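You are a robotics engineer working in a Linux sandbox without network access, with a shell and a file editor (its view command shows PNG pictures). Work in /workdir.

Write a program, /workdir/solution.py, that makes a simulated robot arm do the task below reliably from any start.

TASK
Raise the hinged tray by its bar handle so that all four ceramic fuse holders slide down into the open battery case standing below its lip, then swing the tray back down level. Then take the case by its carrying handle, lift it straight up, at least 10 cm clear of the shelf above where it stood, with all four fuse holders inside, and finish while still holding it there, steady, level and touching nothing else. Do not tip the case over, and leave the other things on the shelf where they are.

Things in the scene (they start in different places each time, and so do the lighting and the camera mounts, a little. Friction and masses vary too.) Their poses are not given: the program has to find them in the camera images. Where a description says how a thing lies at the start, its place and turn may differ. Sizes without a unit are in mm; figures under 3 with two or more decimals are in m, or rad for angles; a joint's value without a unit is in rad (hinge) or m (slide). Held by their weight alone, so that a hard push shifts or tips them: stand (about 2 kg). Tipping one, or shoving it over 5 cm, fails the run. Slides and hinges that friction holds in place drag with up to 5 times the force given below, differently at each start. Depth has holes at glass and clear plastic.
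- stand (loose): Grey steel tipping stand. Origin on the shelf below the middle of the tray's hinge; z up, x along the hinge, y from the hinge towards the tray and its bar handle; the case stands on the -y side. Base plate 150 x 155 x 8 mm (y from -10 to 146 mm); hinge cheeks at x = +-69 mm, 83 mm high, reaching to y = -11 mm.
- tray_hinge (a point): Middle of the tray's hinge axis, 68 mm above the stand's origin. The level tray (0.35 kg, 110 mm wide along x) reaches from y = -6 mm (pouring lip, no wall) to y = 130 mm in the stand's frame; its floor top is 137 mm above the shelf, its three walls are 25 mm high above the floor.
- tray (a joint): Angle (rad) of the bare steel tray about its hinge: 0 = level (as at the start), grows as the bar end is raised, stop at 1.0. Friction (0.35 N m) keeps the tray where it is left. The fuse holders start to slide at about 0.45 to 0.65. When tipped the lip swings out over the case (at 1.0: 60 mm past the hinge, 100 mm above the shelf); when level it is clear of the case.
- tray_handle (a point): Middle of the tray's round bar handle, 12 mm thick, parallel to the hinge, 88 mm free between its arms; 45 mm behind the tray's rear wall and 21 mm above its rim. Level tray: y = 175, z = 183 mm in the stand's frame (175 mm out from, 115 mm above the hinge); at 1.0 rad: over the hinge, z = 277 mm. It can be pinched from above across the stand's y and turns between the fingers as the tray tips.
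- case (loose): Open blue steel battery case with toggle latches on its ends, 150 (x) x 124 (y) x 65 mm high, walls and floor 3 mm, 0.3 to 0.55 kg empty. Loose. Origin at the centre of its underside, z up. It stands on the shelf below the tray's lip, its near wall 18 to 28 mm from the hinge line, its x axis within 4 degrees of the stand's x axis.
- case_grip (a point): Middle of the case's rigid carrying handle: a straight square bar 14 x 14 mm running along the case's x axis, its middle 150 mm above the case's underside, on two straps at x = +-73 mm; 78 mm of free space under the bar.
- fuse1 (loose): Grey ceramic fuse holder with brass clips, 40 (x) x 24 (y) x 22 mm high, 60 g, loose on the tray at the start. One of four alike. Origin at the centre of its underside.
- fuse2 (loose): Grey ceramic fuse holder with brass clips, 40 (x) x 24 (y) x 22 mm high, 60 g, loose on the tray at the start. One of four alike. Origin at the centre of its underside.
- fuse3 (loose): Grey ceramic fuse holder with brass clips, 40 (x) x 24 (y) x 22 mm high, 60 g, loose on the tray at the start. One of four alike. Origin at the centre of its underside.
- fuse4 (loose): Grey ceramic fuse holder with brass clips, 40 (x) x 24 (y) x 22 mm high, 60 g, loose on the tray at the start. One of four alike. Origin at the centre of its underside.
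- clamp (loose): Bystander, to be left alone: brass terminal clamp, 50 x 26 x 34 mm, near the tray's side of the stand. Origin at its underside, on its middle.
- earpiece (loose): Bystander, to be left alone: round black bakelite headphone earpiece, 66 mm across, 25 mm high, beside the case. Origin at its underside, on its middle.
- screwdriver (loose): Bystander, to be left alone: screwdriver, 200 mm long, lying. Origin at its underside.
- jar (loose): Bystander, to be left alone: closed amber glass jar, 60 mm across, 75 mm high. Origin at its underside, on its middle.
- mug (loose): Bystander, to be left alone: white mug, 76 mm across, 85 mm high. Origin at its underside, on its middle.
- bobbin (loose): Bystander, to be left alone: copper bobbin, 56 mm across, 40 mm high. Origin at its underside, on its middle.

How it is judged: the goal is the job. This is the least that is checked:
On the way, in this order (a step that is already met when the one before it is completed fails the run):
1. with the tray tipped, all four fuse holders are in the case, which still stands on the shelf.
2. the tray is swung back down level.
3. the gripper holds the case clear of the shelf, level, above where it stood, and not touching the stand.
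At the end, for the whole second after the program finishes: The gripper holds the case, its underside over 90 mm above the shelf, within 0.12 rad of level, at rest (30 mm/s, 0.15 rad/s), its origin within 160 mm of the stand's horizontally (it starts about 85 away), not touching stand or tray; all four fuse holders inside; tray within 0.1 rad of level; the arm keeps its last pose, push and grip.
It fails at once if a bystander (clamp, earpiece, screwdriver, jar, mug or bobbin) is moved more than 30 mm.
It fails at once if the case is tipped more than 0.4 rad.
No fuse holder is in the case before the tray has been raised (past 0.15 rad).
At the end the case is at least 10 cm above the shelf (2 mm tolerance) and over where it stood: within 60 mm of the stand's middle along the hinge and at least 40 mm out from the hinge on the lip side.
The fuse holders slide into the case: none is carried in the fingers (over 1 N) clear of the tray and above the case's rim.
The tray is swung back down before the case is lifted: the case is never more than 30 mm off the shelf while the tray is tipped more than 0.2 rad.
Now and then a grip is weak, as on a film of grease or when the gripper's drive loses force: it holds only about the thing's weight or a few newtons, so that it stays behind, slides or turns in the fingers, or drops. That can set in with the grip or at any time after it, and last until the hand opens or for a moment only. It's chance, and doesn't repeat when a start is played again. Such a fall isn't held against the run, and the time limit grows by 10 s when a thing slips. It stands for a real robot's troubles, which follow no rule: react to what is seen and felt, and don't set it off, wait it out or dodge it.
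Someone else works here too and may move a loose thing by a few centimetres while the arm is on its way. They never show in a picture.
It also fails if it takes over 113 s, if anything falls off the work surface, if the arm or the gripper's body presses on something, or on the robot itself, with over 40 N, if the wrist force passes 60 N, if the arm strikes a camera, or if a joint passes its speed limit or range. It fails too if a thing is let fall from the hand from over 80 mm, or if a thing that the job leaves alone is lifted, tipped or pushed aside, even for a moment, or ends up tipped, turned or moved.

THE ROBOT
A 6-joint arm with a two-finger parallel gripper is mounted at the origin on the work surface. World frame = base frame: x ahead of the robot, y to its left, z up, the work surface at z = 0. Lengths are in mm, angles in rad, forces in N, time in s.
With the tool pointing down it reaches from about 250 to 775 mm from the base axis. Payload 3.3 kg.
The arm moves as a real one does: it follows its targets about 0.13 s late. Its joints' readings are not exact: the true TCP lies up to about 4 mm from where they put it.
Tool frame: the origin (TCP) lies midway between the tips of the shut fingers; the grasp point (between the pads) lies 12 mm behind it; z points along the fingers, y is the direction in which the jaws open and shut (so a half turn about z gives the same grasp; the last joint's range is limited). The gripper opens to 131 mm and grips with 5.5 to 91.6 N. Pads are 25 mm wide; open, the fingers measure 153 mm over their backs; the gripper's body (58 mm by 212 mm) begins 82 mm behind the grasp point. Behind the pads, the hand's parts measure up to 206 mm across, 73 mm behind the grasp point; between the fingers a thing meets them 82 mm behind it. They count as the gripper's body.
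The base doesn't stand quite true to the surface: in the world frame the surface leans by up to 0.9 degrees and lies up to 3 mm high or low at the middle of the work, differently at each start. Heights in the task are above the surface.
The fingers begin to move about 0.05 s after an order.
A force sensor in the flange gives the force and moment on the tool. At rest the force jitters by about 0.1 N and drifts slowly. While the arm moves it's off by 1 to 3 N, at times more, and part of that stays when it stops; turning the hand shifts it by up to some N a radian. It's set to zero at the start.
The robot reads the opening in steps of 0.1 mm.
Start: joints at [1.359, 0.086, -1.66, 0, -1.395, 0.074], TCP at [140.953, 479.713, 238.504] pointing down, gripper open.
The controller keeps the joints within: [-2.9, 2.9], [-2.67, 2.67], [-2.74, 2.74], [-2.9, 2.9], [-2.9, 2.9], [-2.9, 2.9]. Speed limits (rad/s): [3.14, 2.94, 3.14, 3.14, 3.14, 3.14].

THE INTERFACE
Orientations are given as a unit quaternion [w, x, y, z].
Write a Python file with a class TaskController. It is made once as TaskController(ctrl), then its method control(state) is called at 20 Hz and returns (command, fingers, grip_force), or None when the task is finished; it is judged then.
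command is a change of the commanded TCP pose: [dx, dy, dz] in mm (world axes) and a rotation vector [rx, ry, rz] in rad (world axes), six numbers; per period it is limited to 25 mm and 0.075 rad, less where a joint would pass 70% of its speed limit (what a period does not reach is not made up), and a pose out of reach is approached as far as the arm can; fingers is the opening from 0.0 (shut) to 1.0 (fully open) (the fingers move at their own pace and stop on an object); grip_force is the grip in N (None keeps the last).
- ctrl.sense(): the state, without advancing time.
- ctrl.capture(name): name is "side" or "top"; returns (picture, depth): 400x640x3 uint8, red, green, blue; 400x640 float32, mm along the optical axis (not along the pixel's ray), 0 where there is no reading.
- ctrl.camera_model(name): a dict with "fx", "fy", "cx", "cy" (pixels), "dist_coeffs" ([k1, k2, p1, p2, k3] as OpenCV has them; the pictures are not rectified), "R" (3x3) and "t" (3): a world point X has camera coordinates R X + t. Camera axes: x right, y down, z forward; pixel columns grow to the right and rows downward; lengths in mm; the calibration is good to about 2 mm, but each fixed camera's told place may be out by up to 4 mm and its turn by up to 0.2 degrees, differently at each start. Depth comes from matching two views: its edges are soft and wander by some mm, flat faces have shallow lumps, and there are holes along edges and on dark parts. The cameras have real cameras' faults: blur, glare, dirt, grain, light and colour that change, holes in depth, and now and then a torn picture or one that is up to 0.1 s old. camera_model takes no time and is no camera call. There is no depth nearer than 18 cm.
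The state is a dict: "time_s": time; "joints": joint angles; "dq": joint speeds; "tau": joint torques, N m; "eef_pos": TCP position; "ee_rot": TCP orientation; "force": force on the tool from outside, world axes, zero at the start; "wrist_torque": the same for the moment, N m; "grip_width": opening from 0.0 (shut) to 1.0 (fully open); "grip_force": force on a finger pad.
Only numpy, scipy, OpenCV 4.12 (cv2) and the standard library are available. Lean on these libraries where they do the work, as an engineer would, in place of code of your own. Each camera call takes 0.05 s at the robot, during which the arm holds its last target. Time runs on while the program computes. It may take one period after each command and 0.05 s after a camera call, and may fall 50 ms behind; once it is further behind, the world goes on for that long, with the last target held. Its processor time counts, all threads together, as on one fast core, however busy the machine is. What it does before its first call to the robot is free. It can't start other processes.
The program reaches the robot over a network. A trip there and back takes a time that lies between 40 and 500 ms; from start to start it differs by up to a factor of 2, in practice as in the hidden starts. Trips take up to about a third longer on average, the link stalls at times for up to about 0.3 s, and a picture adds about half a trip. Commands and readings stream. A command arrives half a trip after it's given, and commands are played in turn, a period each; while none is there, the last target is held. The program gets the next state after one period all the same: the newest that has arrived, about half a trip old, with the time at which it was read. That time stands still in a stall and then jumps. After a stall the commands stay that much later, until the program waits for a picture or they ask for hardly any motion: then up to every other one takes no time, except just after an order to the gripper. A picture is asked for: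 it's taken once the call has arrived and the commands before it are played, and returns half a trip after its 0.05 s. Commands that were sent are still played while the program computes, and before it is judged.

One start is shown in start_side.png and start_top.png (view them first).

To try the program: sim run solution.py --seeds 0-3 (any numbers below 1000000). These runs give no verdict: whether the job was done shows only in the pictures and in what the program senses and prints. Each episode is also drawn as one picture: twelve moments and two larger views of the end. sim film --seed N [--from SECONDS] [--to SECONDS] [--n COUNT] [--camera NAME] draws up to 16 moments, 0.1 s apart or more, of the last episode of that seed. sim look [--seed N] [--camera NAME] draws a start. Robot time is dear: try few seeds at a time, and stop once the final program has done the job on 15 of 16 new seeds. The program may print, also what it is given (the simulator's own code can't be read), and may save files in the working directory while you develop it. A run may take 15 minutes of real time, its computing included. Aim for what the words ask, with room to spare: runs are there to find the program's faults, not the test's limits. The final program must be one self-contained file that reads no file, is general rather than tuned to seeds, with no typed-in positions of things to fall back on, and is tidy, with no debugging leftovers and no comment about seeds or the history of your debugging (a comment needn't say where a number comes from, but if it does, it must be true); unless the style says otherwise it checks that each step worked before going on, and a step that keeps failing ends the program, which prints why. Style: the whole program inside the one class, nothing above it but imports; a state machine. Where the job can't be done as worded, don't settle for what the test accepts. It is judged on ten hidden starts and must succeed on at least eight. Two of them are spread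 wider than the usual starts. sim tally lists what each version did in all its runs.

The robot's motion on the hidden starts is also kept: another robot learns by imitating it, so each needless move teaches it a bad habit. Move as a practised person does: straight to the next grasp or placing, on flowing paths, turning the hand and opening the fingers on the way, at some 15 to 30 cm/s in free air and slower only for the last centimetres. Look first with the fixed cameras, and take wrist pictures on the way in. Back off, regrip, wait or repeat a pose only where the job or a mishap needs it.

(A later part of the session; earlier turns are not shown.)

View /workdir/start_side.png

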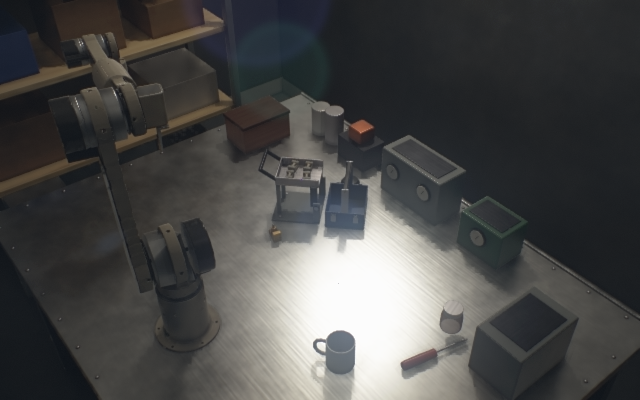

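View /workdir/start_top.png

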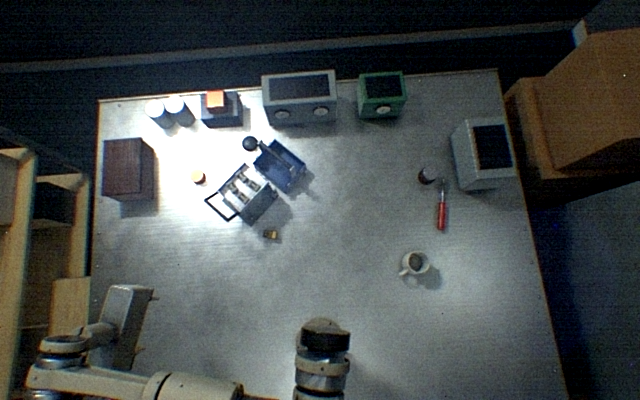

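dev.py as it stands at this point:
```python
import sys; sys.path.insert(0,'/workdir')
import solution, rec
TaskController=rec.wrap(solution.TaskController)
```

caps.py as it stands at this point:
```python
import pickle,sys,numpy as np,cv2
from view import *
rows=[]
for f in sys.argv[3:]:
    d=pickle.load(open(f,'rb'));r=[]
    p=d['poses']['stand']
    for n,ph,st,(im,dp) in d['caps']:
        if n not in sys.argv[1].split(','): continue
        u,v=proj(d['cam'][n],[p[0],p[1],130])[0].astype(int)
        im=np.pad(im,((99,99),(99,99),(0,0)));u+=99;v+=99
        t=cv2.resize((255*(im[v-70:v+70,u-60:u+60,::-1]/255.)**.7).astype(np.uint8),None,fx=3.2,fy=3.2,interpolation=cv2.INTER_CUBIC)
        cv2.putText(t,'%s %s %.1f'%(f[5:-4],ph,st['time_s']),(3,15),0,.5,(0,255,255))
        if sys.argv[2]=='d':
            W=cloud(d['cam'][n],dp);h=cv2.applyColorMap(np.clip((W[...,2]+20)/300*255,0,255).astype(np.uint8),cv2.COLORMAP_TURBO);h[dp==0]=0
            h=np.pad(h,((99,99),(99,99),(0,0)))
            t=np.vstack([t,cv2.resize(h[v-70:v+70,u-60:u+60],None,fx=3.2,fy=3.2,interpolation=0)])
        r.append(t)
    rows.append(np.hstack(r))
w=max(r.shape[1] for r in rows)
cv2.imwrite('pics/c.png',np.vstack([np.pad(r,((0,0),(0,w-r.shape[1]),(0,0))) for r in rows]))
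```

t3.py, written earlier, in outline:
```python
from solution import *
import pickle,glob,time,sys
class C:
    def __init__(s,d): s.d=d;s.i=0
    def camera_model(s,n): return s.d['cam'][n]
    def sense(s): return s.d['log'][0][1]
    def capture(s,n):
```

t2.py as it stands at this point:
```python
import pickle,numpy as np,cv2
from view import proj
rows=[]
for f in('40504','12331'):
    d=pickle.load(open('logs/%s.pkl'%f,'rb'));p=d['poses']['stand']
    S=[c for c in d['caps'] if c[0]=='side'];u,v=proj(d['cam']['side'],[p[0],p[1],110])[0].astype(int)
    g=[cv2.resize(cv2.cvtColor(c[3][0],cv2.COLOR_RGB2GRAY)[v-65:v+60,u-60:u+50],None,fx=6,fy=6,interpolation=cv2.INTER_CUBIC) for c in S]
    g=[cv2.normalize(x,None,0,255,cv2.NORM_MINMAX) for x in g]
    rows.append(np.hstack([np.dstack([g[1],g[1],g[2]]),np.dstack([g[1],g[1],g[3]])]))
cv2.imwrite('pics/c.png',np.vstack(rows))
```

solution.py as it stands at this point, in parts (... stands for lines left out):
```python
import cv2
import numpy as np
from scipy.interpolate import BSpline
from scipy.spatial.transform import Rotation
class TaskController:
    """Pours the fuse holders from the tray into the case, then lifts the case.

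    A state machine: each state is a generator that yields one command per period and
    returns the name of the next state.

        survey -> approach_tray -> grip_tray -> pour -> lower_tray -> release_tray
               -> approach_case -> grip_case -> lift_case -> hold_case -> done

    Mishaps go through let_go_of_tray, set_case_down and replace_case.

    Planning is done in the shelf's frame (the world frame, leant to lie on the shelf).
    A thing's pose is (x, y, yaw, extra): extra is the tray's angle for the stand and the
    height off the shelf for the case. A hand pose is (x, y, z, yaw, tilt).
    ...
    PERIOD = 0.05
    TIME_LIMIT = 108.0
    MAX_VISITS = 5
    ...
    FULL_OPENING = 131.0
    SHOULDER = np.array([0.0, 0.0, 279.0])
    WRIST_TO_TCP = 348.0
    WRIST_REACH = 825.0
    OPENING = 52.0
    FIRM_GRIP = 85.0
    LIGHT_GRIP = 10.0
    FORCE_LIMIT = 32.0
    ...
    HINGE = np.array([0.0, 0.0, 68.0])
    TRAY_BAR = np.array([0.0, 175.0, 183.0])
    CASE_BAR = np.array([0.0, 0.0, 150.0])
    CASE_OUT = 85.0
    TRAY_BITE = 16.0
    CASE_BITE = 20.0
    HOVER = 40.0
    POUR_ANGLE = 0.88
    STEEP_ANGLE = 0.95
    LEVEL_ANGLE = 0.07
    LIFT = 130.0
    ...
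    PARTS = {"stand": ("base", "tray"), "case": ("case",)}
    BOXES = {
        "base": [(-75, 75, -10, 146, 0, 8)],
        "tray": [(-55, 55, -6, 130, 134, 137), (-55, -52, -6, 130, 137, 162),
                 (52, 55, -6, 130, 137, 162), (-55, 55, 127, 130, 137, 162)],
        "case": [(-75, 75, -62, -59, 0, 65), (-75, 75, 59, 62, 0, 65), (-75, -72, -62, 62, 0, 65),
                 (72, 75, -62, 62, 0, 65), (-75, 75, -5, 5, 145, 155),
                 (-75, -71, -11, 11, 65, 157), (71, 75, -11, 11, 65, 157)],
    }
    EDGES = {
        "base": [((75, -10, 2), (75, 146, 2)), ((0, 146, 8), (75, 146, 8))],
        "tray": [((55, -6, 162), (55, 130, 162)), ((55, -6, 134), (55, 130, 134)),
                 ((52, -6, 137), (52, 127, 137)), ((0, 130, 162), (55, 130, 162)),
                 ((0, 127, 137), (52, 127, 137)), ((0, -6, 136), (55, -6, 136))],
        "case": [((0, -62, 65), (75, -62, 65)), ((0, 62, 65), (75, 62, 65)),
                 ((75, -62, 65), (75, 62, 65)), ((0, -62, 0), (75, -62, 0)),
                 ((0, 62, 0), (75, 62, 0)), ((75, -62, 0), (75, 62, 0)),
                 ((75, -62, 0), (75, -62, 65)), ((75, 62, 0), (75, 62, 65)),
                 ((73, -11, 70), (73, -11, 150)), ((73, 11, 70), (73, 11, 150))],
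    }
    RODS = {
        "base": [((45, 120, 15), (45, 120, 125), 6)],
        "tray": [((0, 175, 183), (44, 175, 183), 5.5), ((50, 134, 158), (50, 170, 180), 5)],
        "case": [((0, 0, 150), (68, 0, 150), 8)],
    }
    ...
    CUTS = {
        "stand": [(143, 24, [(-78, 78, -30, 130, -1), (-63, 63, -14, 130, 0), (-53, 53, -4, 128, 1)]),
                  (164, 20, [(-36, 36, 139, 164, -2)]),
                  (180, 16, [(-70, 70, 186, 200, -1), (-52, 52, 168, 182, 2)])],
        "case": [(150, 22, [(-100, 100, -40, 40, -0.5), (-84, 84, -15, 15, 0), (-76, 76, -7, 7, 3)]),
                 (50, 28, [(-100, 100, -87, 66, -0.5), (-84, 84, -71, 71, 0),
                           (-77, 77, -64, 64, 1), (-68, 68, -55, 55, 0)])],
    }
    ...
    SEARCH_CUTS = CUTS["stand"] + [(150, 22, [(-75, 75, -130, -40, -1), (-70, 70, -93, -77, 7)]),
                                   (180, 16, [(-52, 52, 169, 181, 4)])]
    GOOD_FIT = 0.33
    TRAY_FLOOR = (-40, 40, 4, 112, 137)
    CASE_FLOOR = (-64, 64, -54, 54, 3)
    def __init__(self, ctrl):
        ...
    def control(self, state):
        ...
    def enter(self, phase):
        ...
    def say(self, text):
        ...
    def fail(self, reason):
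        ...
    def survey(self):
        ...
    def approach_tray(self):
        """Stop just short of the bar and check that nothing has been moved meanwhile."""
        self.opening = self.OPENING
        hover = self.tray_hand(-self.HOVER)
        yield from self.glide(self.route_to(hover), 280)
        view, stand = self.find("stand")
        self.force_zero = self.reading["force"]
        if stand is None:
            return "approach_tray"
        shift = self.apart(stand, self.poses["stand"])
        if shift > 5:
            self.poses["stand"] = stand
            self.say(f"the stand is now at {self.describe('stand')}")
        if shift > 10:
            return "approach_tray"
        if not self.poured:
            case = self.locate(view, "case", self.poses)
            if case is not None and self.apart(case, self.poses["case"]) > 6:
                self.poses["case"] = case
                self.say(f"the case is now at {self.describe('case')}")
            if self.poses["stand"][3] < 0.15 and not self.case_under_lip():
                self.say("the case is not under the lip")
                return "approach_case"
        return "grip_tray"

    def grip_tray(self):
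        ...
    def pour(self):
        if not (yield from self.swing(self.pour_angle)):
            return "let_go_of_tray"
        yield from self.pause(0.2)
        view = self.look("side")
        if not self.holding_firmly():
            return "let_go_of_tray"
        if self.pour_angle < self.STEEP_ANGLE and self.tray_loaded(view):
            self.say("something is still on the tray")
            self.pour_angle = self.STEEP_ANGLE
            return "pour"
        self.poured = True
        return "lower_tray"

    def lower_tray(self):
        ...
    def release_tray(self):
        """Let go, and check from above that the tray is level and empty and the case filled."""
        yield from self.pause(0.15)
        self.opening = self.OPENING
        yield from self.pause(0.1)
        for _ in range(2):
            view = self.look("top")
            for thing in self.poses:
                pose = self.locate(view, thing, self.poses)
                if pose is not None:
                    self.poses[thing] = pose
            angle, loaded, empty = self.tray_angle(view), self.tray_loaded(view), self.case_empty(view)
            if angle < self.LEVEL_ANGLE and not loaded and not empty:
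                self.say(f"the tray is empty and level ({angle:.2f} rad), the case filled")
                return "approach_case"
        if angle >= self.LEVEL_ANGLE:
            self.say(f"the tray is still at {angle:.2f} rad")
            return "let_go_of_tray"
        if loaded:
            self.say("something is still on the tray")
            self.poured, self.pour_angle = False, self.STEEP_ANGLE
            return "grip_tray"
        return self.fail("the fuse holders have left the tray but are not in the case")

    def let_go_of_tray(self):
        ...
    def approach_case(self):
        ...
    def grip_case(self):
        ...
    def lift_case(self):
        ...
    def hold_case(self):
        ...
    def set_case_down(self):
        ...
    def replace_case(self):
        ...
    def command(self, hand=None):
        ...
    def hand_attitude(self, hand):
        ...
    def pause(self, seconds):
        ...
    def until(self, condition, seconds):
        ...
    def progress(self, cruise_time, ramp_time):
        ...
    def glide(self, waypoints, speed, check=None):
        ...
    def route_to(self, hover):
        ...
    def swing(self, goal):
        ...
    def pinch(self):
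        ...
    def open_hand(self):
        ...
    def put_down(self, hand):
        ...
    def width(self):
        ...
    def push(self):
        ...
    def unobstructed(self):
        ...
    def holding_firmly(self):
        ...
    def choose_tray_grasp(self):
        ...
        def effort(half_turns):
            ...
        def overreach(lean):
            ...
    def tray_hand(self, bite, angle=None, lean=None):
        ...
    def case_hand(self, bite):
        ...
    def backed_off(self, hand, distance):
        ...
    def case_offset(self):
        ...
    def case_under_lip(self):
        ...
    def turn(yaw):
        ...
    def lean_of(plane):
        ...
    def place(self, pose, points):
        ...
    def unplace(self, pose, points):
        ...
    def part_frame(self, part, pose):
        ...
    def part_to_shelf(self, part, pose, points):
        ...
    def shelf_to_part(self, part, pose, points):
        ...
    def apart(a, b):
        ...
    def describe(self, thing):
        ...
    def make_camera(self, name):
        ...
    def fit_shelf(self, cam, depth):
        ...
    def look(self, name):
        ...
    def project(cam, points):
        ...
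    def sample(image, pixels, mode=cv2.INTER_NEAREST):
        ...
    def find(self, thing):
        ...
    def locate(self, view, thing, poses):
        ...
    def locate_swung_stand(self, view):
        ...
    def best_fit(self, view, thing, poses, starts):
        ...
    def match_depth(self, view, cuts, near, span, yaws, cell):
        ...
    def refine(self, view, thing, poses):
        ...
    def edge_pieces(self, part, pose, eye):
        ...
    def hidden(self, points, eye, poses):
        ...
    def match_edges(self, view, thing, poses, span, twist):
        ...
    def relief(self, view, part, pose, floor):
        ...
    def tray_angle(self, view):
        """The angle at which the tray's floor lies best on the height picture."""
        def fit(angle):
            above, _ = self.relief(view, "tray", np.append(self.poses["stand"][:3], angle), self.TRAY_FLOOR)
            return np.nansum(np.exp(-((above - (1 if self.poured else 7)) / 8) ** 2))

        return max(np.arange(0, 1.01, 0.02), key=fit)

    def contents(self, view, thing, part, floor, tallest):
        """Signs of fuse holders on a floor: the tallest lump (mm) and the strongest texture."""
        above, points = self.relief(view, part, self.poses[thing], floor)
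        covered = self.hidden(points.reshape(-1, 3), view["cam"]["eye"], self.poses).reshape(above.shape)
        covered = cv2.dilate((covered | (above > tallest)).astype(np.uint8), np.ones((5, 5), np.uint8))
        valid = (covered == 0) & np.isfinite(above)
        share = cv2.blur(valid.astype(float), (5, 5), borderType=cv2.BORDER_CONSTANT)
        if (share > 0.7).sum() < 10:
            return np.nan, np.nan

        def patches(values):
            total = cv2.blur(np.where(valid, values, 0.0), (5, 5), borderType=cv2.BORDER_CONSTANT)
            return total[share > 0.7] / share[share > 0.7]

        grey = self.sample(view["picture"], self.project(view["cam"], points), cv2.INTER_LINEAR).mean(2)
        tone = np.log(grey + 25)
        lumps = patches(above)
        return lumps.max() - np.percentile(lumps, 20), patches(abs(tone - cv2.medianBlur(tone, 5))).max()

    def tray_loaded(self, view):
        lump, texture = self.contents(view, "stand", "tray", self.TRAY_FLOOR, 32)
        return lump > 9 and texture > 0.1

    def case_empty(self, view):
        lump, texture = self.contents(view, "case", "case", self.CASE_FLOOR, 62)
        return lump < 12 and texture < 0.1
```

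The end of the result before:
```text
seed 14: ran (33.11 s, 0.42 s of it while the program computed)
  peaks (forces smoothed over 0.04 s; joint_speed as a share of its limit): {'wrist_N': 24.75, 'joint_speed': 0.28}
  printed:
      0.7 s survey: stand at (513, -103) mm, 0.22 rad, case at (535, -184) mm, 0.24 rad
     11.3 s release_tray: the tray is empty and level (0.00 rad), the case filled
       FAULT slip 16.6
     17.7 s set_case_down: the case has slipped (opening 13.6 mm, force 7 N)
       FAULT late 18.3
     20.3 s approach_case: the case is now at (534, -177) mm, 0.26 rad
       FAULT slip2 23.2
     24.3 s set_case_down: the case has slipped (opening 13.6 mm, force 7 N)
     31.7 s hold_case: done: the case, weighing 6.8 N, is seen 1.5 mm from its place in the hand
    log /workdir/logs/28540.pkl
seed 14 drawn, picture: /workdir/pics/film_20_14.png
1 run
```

```bash
cd /workdir; sim run solution.py --seeds 100-107
```

```text
seed 100: ran (18.52 s, 0.49 s of it while the program computed)
  peaks (forces smoothed over 0.04 s; joint_speed as a share of its limit): {'wrist_N': 12.99, 'joint_speed': 0.28}
  printed:
      0.7 s survey: stand at (591, 47) mm, -0.15 rad, case at (590, -38) mm, -0.09 rad
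     11.2 s release_tray: the tray is empty and level (0.00 rad), the case filled
     17.1 s hold_case: done: the case, weighing 7.1 N, is seen 1.5 mm from its place in the hand
seed 101: ran (18.93 s, 0.56 s of it while the program computed)
  peaks (forces smoothed over 0.04 s; joint_speed as a share of its limit): {'wrist_N': 11.76, 'joint_speed': 0.24}
  printed:
      0.7 s survey: stand at (504, 45) mm, -0.26 rad, case at (482, -33) mm, -0.26 rad
     11.2 s release_tray: the tray is empty and level (0.00 rad), the case filled
     17.5 s hold_case: done: the case, weighing 6.2 N, is seen 7.2 mm from its place in the hand
seed 102: ran (19.47 s, 0.53 s of it while the program computed)
  peaks (forces smoothed over 0.04 s; joint_speed as a share of its limit): {'wrist_N': 23.28, 'joint_speed': 0.25}
  printed:
      1.0 s survey: stand at (524, 143) mm, 0.50 rad, case at (569, 71) mm, 0.51 rad
     11.5 s release_tray: the tray is empty and level (0.00 rad), the case filled
     18.0 s hold_case: done: the case, weighing 6.3 N, is seen 0.8 mm from its place in the hand
seed 103: ran (19.27 s, 0.55 s of it while the program computed)
  peaks (forces smoothed over 0.04 s; joint_speed as a share of its limit): {'wrist_N': 24.94, 'joint_speed': 0.28}
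  printed:
      0.9 s survey: stand at (440, 100) mm, 0.17 rad, case at (459, 12) mm, 0.18 rad
     11.4 s release_tray: the tray is empty and level (0.00 rad), the case filled
     17.8 s hold_case: done: the case, weighing 6.2 N, is seen 2.2 mm from its place in the hand
seed 104: ran (18.47 s, 0.44 s of it while the program computed)
  peaks (forces smoothed over 0.04 s; joint_speed as a share of its limit): {'wrist_N': 20.18, 'joint_speed': 0.21}
  printed:
      0.6 s survey: stand at (551, 1) mm, -0.09 rad, case at (544, -81) mm, -0.10 rad
     10.9 s release_tray: the tray is empty and level (0.00 rad), the case filled
     17.1 s hold_case: done: the case, weighing 6.7 N, is seen 3.4 mm from its place in the hand
seed 105: ran (19.85 s, 0.5 s of it while the program computed)
  peaks (forces smoothed over 0.04 s; joint_speed as a share of its limit): {'wrist_N': 11.06, 'joint_speed': 0.3}
  printed:
      0.9 s survey: stand at (581, 175) mm, -0.22 rad, case at (560, 94) mm, -0.21 rad
     12.1 s release_tray: the tray is empty and level (0.00 rad), the case filled
     18.4 s hold_case: done: the case, weighing 7.5 N, is seen 2.5 mm from its place in the hand
seed 106: ran (21.67 s, 0.57 s of it while the program computed)
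  peaks (forces smoothed over 0.04 s; joint_speed as a share of its limit): {'wrist_N': 21.83, 'joint_speed': 0.27}
  printed:
      0.8 s survey: stand at (544, 29) mm, 0.52 rad, case at (599, -42) mm, 0.49 rad
      8.9 s pour: something is still on the tray
     13.8 s release_tray: the tray is empty and level (0.00 rad), the case filled
     20.2 s hold_case: done: the case, weighing 5.5 N, is seen 2.2 mm from its place in the hand
seed 107: ran (19.49 s, 0.7 s of it while the program computed)
  peaks (forces smoothed over 0.04 s; joint_speed as a share of its limit): {'wrist_N': 18.57, 'joint_speed': 0.25}
  printed:
      0.8 s survey: stand at (493, 108) mm, 0.07 rad, case at (498, 20) mm, 0.12 rad
     11.4 s release_tray: the tray is empty and level (0.00 rad), the case filled
     18.1 s hold_case: done: the case, weighing 7.2 N, is seen 2.0 mm from its place in the hand
seed 100 drawn, picture: /workdir/pics/film_28_100.png
seed 101 drawn, picture: /workdir/pics/film_28_101.png
seed 102 drawn, picture: /workdir/pics/film_28_102.png
seed 103 drawn, picture: /workdir/pics/film_28_103.png
seed 104 drawn, picture: /workdir/pics/film_28_104.png
seed 105 drawn, picture: /workdir/pics/film_28_105.png
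seed 106 drawn, picture: /workdir/pics/film_28_106.png
seed 107 drawn, picture: /workdir/pics/film_28_107.png
8 run
```

```bash
cd /workdir; cat > ends.py <<'E'
import cv2,sys,numpy as np
T=[]
for f in sys.argv[1:]:
    im=cv2.imread(f)[675:,600:][90:330,170:450];t=cv2.resize((255*(im/255.)**.75).astype(np.uint8),None,fx=1.8,fy=1.8,interpolation=cv2.INTER_CUBIC);cv2.putText(t,f[-7:-4],(4,20),0,.7,(0,255,255),2);T.append(t)
cv2.imwrite('pics/c.png',np.vstack([np.hstack(T[i:i+4]) for i in range(0,len(T),4)]))
E
python3 ends.py pics/film_28_10?.png; sim film --seed 106 --from 6.5 --to 11 --n 12 --camera side
```

View /workdir/pics/c.png

```text
picture: /workdir/pics/part_1_106.png
```

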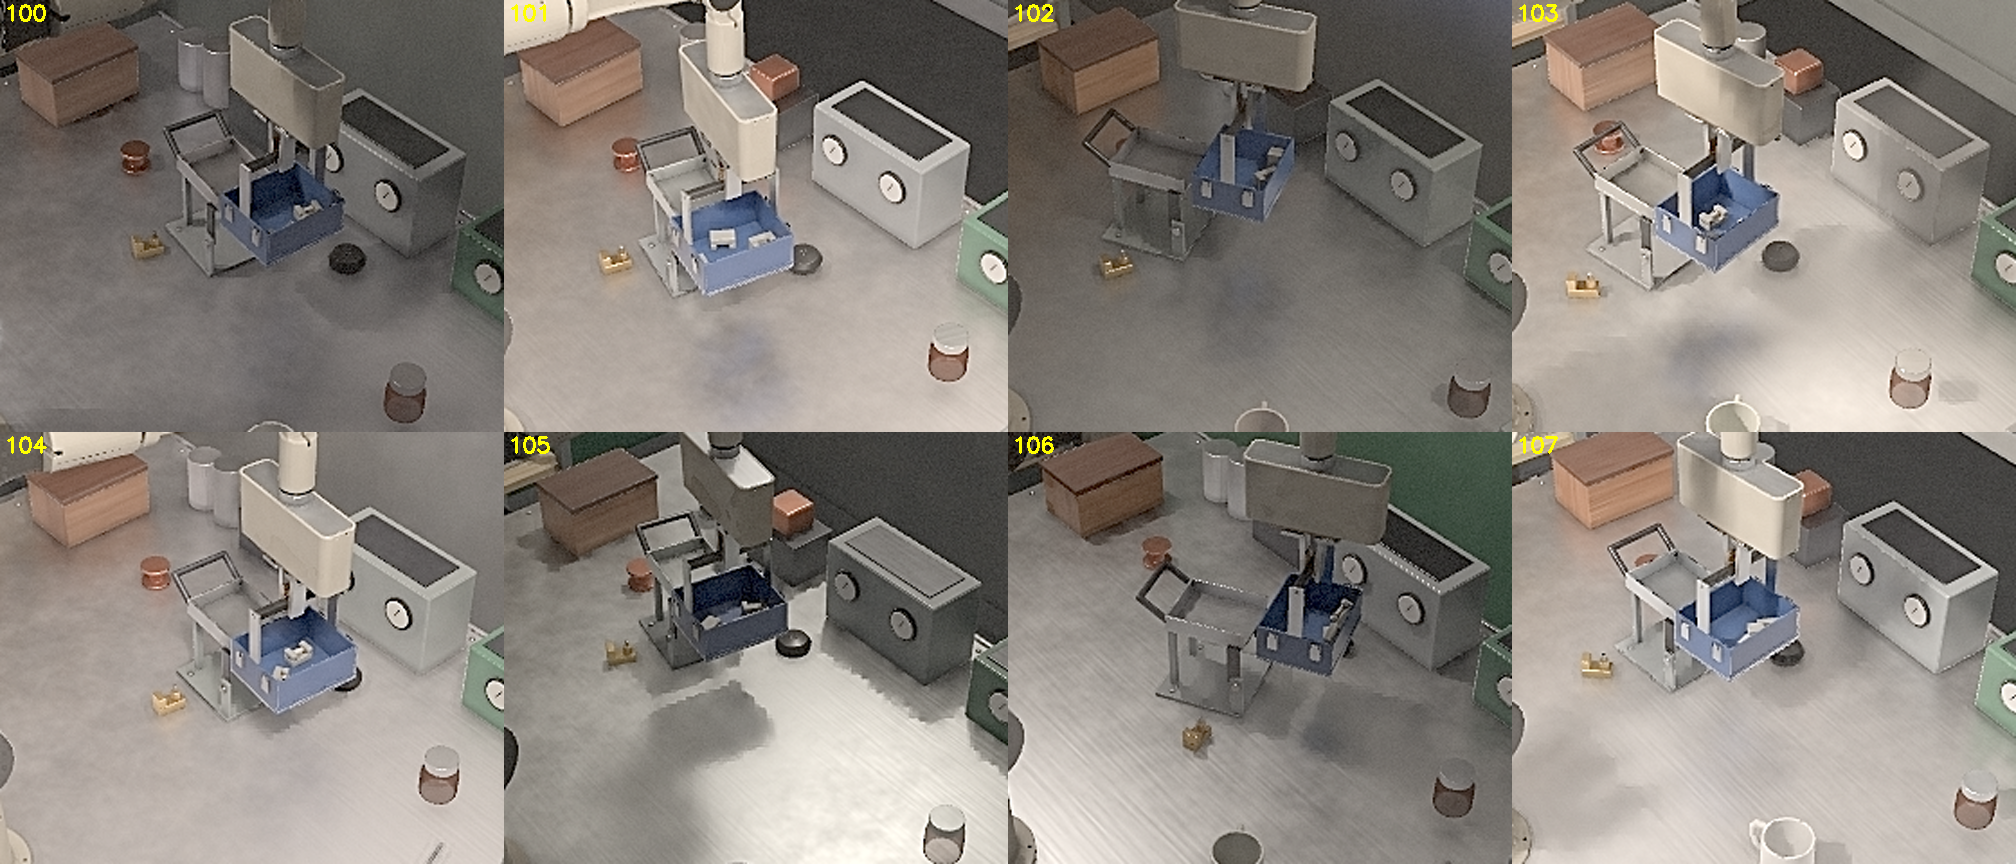

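View /workdir/pics/part_1_106.png

```bash
cd /workdir; mv logs/* old/; sim run dev.py --seeds 101,106 || (sim run dev.py --seeds 101; sim run dev.py --seeds 106); python3 caps.py side d logs/*.pkl
```

View /workdir/pics/c.png

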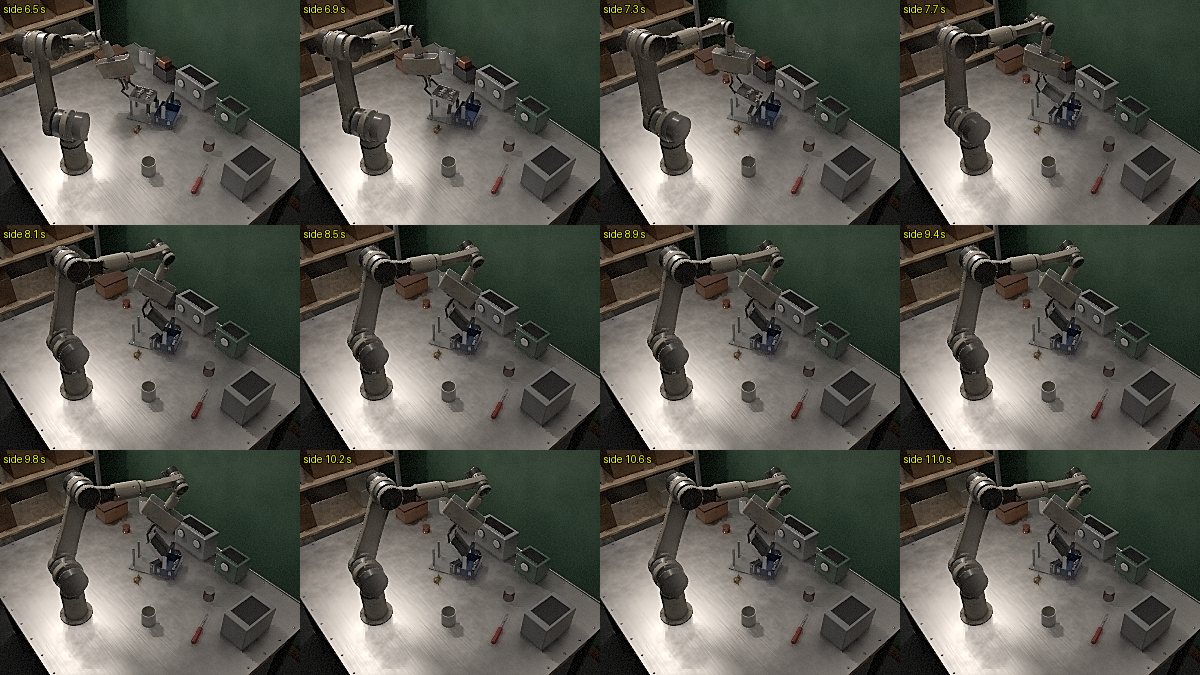

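```text
seed 101: ran (18.99 s, 0.63 s of it while the program computed)
  peaks (forces smoothed over 0.04 s; joint_speed as a share of its limit): {'wrist_N': 14.27, 'joint_speed': 0.24}
  printed:
      0.7 s survey: stand at (504, 45) mm, -0.26 rad, case at (482, -33) mm, -0.26 rad
     11.1 s release_tray: the tray is empty and level (0.00 rad), the case filled
     17.6 s hold_case: done: the case, weighing 6.6 N, is seen 2.2 mm from its place in the hand
    log /workdir/logs/13808.pkl
seed 106: ran (19.96 s, 0.57 s of it while the program computed)
  peaks (forces smoothed over 0.04 s; joint_speed as a share of its limit): {'wrist_N': 20.46, 'joint_speed': 0.26}
  printed:
      0.8 s survey: stand at (544, 29) mm, 0.52 rad, case at (599, -42) mm, 0.49 rad
     12.0 s release_tray: the tray is empty and level (0.02 rad), the case filled
     18.5 s hold_case: done: the case, weighing 5.9 N, is seen 1.4 mm from its place in the hand
    log /workdir/logs/25398.pkl
seed 101 drawn, picture: /workdir/pics/film_30_101.png
seed 106 drawn, picture: /workdir/pics/film_30_106.png
2 run
```

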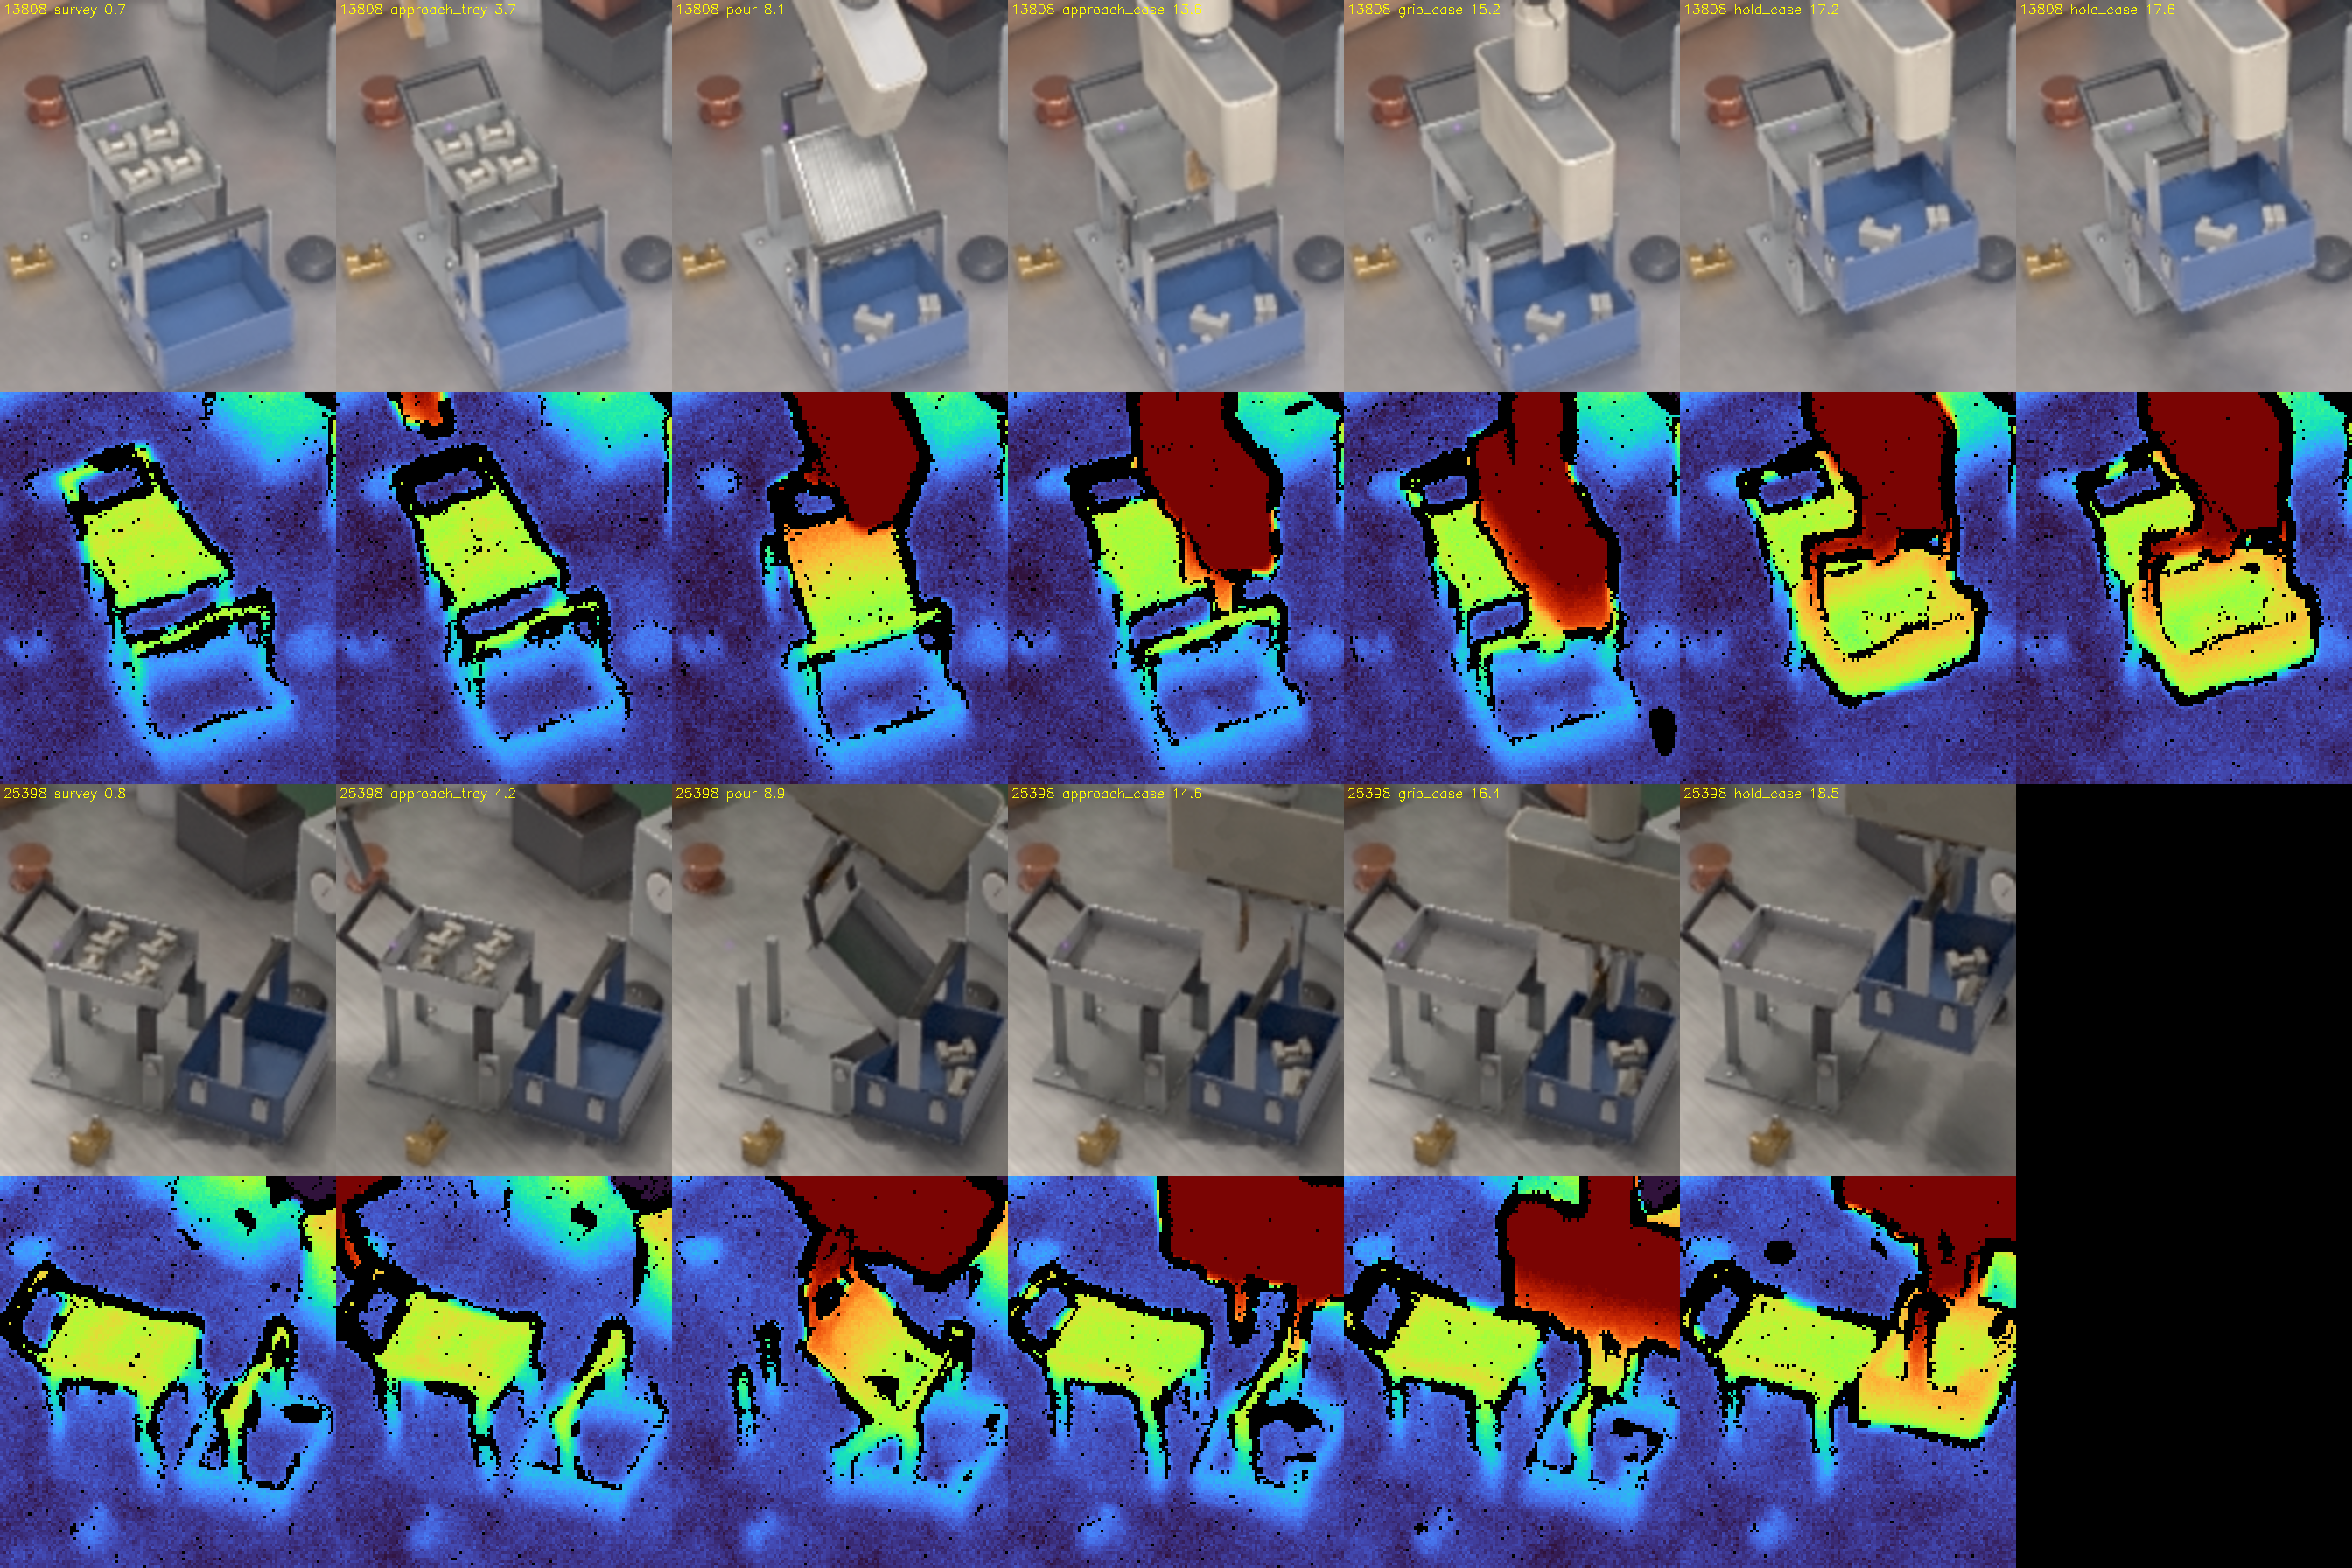

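```bash
cd /workdir; cat > t7.py <<'E'
from t3 import *
for f in sorted(glob.glob('old/*.pkl'))+sorted(glob.glob('logs/*.pkl')):
    d=pickle.load(open(f,'rb'));c=C(d);T=TaskController(c);T.say=lambda t:0
    if not any(x[1]=='pour' for x in d['caps']) or '7629' in f: continue
    try: next(T.routine)
    except StopIteration as e: pass
    o=f.ljust(15)+'%.2f'%T.poses['stand'][2]
    for n,ph,st,_ in d['caps'][2:]:
        v=T.look(n)
        if ph=='pour':
            P=dict(T.poses);T.poses['stand']=np.r_[P['stand'][:3],.88];a=T.contents(v,'stand','tray',T.TRAY_FLOOR,32)
            T.poses['stand']=T.refine(v,'stand',T.poses)[1];T.poses['case']=T.refine(v,'case',T.poses)[1];b=T.contents(v,'stand','tray',T.TRAY_FLOOR,32);T.poses=P
            o+=' pour %4.1f %.3f -> %4.1f %.3f'%(*a,*b)
        if ph=='release_tray':
            for t in T.poses:T.poses[t]=T.locate(v,t,T.poses)
            o+=' | rel %4.1f %.3f'%T.contents(v,'stand','tray',T.TRAY_FLOOR,32)
        if ph=='approach_case': T.poses['case']=T.locate(v,'case',T.poses)
        if ph=='grip_case': fit,T.poses['case']=T.refine(v,'case',T.poses);z=st['eef_pos'];o+=' | grip %.2f'%fit
        if ph=='hold_case':
            m=T.shelf_lean.inv().apply(st['eef_pos']-z);L=T.poses['case']+[m[0],m[1],0,m[2]];P={**T.poses,'case':L}
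            w=T.refine(v,'case',P);l=T.match_edges(v,'case',P,4,.03);o+=' hold %.2f %s loc %.2f'%(w[0],(w[1]-L)[:3].round(2),l[0])
    print(o)
E
OMP_NUM_THREADS=1 python3 t7.py | sed 's/  */ /g'
```

```text
old/20589.pkl 0.17 pour 10.1 0.070 -> 7.6 0.042 | rel 3.9 0.014 | grip 0.61 hold 0.59 [-2. -1.74 -0.01] loc 0.58 hold 0.62 [-1.41 -1.4 -0.01] loc 0.61
old/21579.pkl 0.01 pour 8.1 0.021 -> 14.2 0.063 | rel 4.9 0.047 | grip 0.40 | grip 0.40 hold 0.44 [ 2.52 -0.24 -0.01] loc 0.44
old/22941.pkl -0.02 pour 8.7 0.032 -> 6.6 0.027 | rel 4.5 0.040 | grip 0.45 hold 0.54 [ 0.15 1.18 -0. ] loc 0.54
old/24593.pkl -0.28 pour 11.6 0.068 -> 8.4 0.045 | rel 6.5 0.053 | grip 0.48 hold 0.45 [ 0.72 -0.13 -0.02] loc 0.45
old/28540.pkl 0.22 pour 13.1 0.022 -> 12.9 0.034 | rel 5.3 0.050 | grip 0.54 hold 0.56 [-7.28 -7.68 0.01] loc 0.43 hold 0.56 [-7.05 -7.33 0. ] loc 0.44 | grip 0.56 hold 0.52 [-6.16 -7.9 0. ] loc 0.51 hold 0.53 [-6.05 -7.81 0. ] loc 0.49 | grip 0.51 hold 0.56 [0.84 1.06 0. ] loc 0.56
old/30337.pkl -0.17 pour 8.9 0.062 -> 11.5 0.040 | rel 4.8 0.045 | grip 0.56 hold 0.45 [ 0.39 -0.77 -0.01] loc 0.45
old/39852.pkl -0.02 pour 10.7 0.018 -> 11.5 0.014 | rel 5.8 0.093 | grip 0.44 hold 0.21 [-10.43 -3.71 0.07] loc 0.18 | grip 0.43 hold 0.49 [-0.6 -1.65 -0.03] loc 0.48
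old/59643.pkl -0.48 pour 7.9 0.026 -> 11.2 0.023 | rel 4.4 0.080 | grip 0.52 hold 0.58 [-2.16 0.79 0.02] loc 0.57 hold 0.57 [-1.03 0.56 0.01] loc 0.56
old/66242.pkl -0.12 pour 7.2 0.019 -> 7.8 0.023 | rel 3.0 0.050 | grip 0.49 hold 0.48 [-0.28 -0.27 0. ] loc 0.48
old/7559.pkl -0.24 pour 6.8 0.036 -> 7.0 0.030 | rel 4.9 0.025 | grip 0.48 hold 0.50 [-8.28 -9.88 -0.02] loc 0.40 hold 0.53 [-8.65 -9.8 -0.02] loc 0.42 hold 0.53 [-8.39 -9.65 -0.01] loc 0.42 hold 0.52 [-8.42 -9.61 -0.01] loc 0.43 | grip 0.50 hold 0.53 [-1.52 0.94 0.02] loc 0.52
logs/13808.pkl -0.26 pour 6.7 0.042 -> 5.5 0.042 | rel 3.8 0.023 | grip 0.49 hold 0.50 [-2.58 -1.41 -0.01] loc 0.50 hold 0.51 [-1.36 -1.29 -0. ] loc 0.51
logs/25398.pkl 0.52 pour 7.9 0.089 -> 15.9 0.011 | rel 6.6 0.048 | grip 0.49 hold 0.56 [0.33 0.77 0. ] loc 0.56
```

```bash
cd /workdir; python3 - <<'E'
s=open('solution.py').read()
def rep(a,b):
    global s
    assert s.count(a)==1,a
    s=s.replace(a,b)
rep('''        if self.pour_angle < self.STEEP_ANGLE and self.tray_loaded(view):
''','''        seen = {thing: self.refine(view, thing, self.poses)[1] for thing in self.poses}
        if self.pour_angle < self.STEEP_ANGLE and self.tray_loaded(view, seen):
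''')
rep('''            angle, loaded, empty = self.tray_angle(view), self.tray_loaded(view), self.case_empty(view)
''','''            angle = self.tray_angle(view)
            loaded, empty = self.tray_loaded(view, self.poses), self.case_empty(view, self.poses)
''')
rep("def contents(self, view, thing,","def contents(self, view, poses, thing,")
rep("self.relief(view, part, self.poses[thing], floor)","self.relief(view, part, poses[thing], floor)")
rep('view["cam"]["eye"], self.poses).reshape','view["cam"]["eye"], poses).reshape')
rep('''tray_loaded(self, view):
        lump, texture = self.contents(view, ''','''tray_loaded(self, view, poses):
        lump, texture = self.contents(view, poses, ''')
rep('''case_empty(self, view):
        lump, texture = self.contents(view, ''','''case_empty(self, view, poses):
        lump, texture = self.contents(view, poses, ''')
rep("lump > 9 and texture > 0.1","lump > 9 and texture > 0.11")
open('solution.py','w').write(s)
E
sim run solution.py --seeds 200-207 | tee run1.txt | grep -v drawn; python3 ends.py pics/film_*_20[0-7].png
```

View /workdir/pics/c.png

```text
seed 200: ran (18.33 s, 0.48 s of it while the program computed)
  peaks (forces smoothed over 0.04 s; joint_speed as a share of its limit): {'wrist_N': 17.91, 'joint_speed': 0.25}
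  printed:
      0.7 s survey: stand at (538, 20) mm, 0.19 rad, case at (556, -62) mm, 0.18 rad
     11.0 s release_tray: the tray is empty and level (0.00 rad), the case filled
     16.9 s hold_case: done: the case, weighing 6.4 N, is seen 2.1 mm from its place in the hand
seed 201: ran (18.82 s, 0.55 s of it while the program computed)
  peaks (forces smoothed over 0.04 s; joint_speed as a share of its limit): {'wrist_N': 21.7, 'joint_speed': 0.24}
  printed:
      0.8 s survey: stand at (487, 140) mm, -0.10 rad, case at (485, 54) mm, -0.07 rad
     11.2 s release_tray: the tray is empty and level (0.00 rad), the case filled
     17.4 s hold_case: done: the case, weighing 7.0 N, is seen 2.2 mm from its place in the hand
seed 202: ran (18.02 s, 0.62 s of it while the program computed)
  peaks (forces smoothed over 0.04 s; joint_speed as a share of its limit): {'wrist_N': 21.09, 'joint_speed': 0.26}
  printed:
      0.7 s survey: stand at (508, 46) mm, 0.26 rad, case at (527, -37) mm, 0.30 rad
     10.7 s release_tray: the tray is empty and level (0.00 rad), the case filled
     16.6 s hold_case: done: the case, weighing 7.4 N, is seen 1.0 mm from its place in the hand
seed 203: ran (24.55 s, 0.62 s of it while the program computed)
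  peaks (forces smoothed over 0.04 s; joint_speed as a share of its limit): {'wrist_N': 20.42, 'joint_speed': 0.28}
  printed:
      0.7 s survey: stand at (556, 90) mm, -0.16 rad, case at (544, 9) mm, -0.15 rad
      8.2 s pour: something is still on the tray
     12.8 s release_tray: the tray is empty and level (0.00 rad), the case filled
     16.9 s set_case_down: the case has slipped (opening 13.8 mm, force 3 N)
     23.1 s hold_case: done: the case, weighing 7.0 N, is seen 1.8 mm from its place in the hand
seed 204: ran (18.45 s, 0.65 s of it while the program computed)
  peaks (forces smoothed over 0.04 s; joint_speed as a share of its limit): {'wrist_N': 13.48, 'joint_speed': 0.24}
  printed:
      0.6 s survey: stand at (478, -2) mm, -0.39 rad, case at (438, -80) mm, -0.41 rad
     11.2 s release_tray: the tray is empty and level (0.00 rad), the case filled
     17.1 s hold_case: done: the case, weighing 7.1 N, is seen 1.9 mm from its place in the hand
seed 205: ran (20.32 s, 0.8 s of it while the program computed)
  peaks (forces smoothed over 0.04 s; joint_speed as a share of its limit): {'wrist_N': 11.33, 'joint_speed': 0.21}
  printed:
      0.9 s survey: stand at (555, -62) mm, -0.12 rad, case at (540, -148) mm, -0.18 rad
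     12.5 s release_tray: the tray is empty and level (0.00 rad), the case filled
     18.9 s hold_case: done: the case, weighing 6.3 N, is seen 0.9 mm from its place in the hand
seed 206: ran (19.77 s, 0.51 s of it while the program computed)
  peaks (forces smoothed over 0.04 s; joint_speed as a share of its limit): {'wrist_N': 21.5, 'joint_speed': 0.22}
  printed:
      0.8 s survey: stand at (588, 64) mm, 0.03 rad, case at (599, -25) mm, 0.07 rad
     11.6 s release_tray: the tray is empty and level (0.00 rad), the case filled
     18.3 s hold_case: done: the case, weighing 7.3 N, is seen 3.1 mm from its place in the hand
seed 207: ran (19.14 s, 0.56 s of it while the program computed)
  peaks (forces smoothed over 0.04 s; joint_speed as a share of its limit): {'wrist_N': 19.06, 'joint_speed': 0.25}
  printed:
      0.9 s survey: stand at (441, 36) mm, -0.11 rad, case at (439, -49) mm, -0.12 rad
     11.4 s release_tray: the tray is empty and level (0.00 rad), the case filled
     17.7 s hold_case: done: the case, weighing 7.5 N, is seen 2.0 mm from its place in the hand
8 run
```

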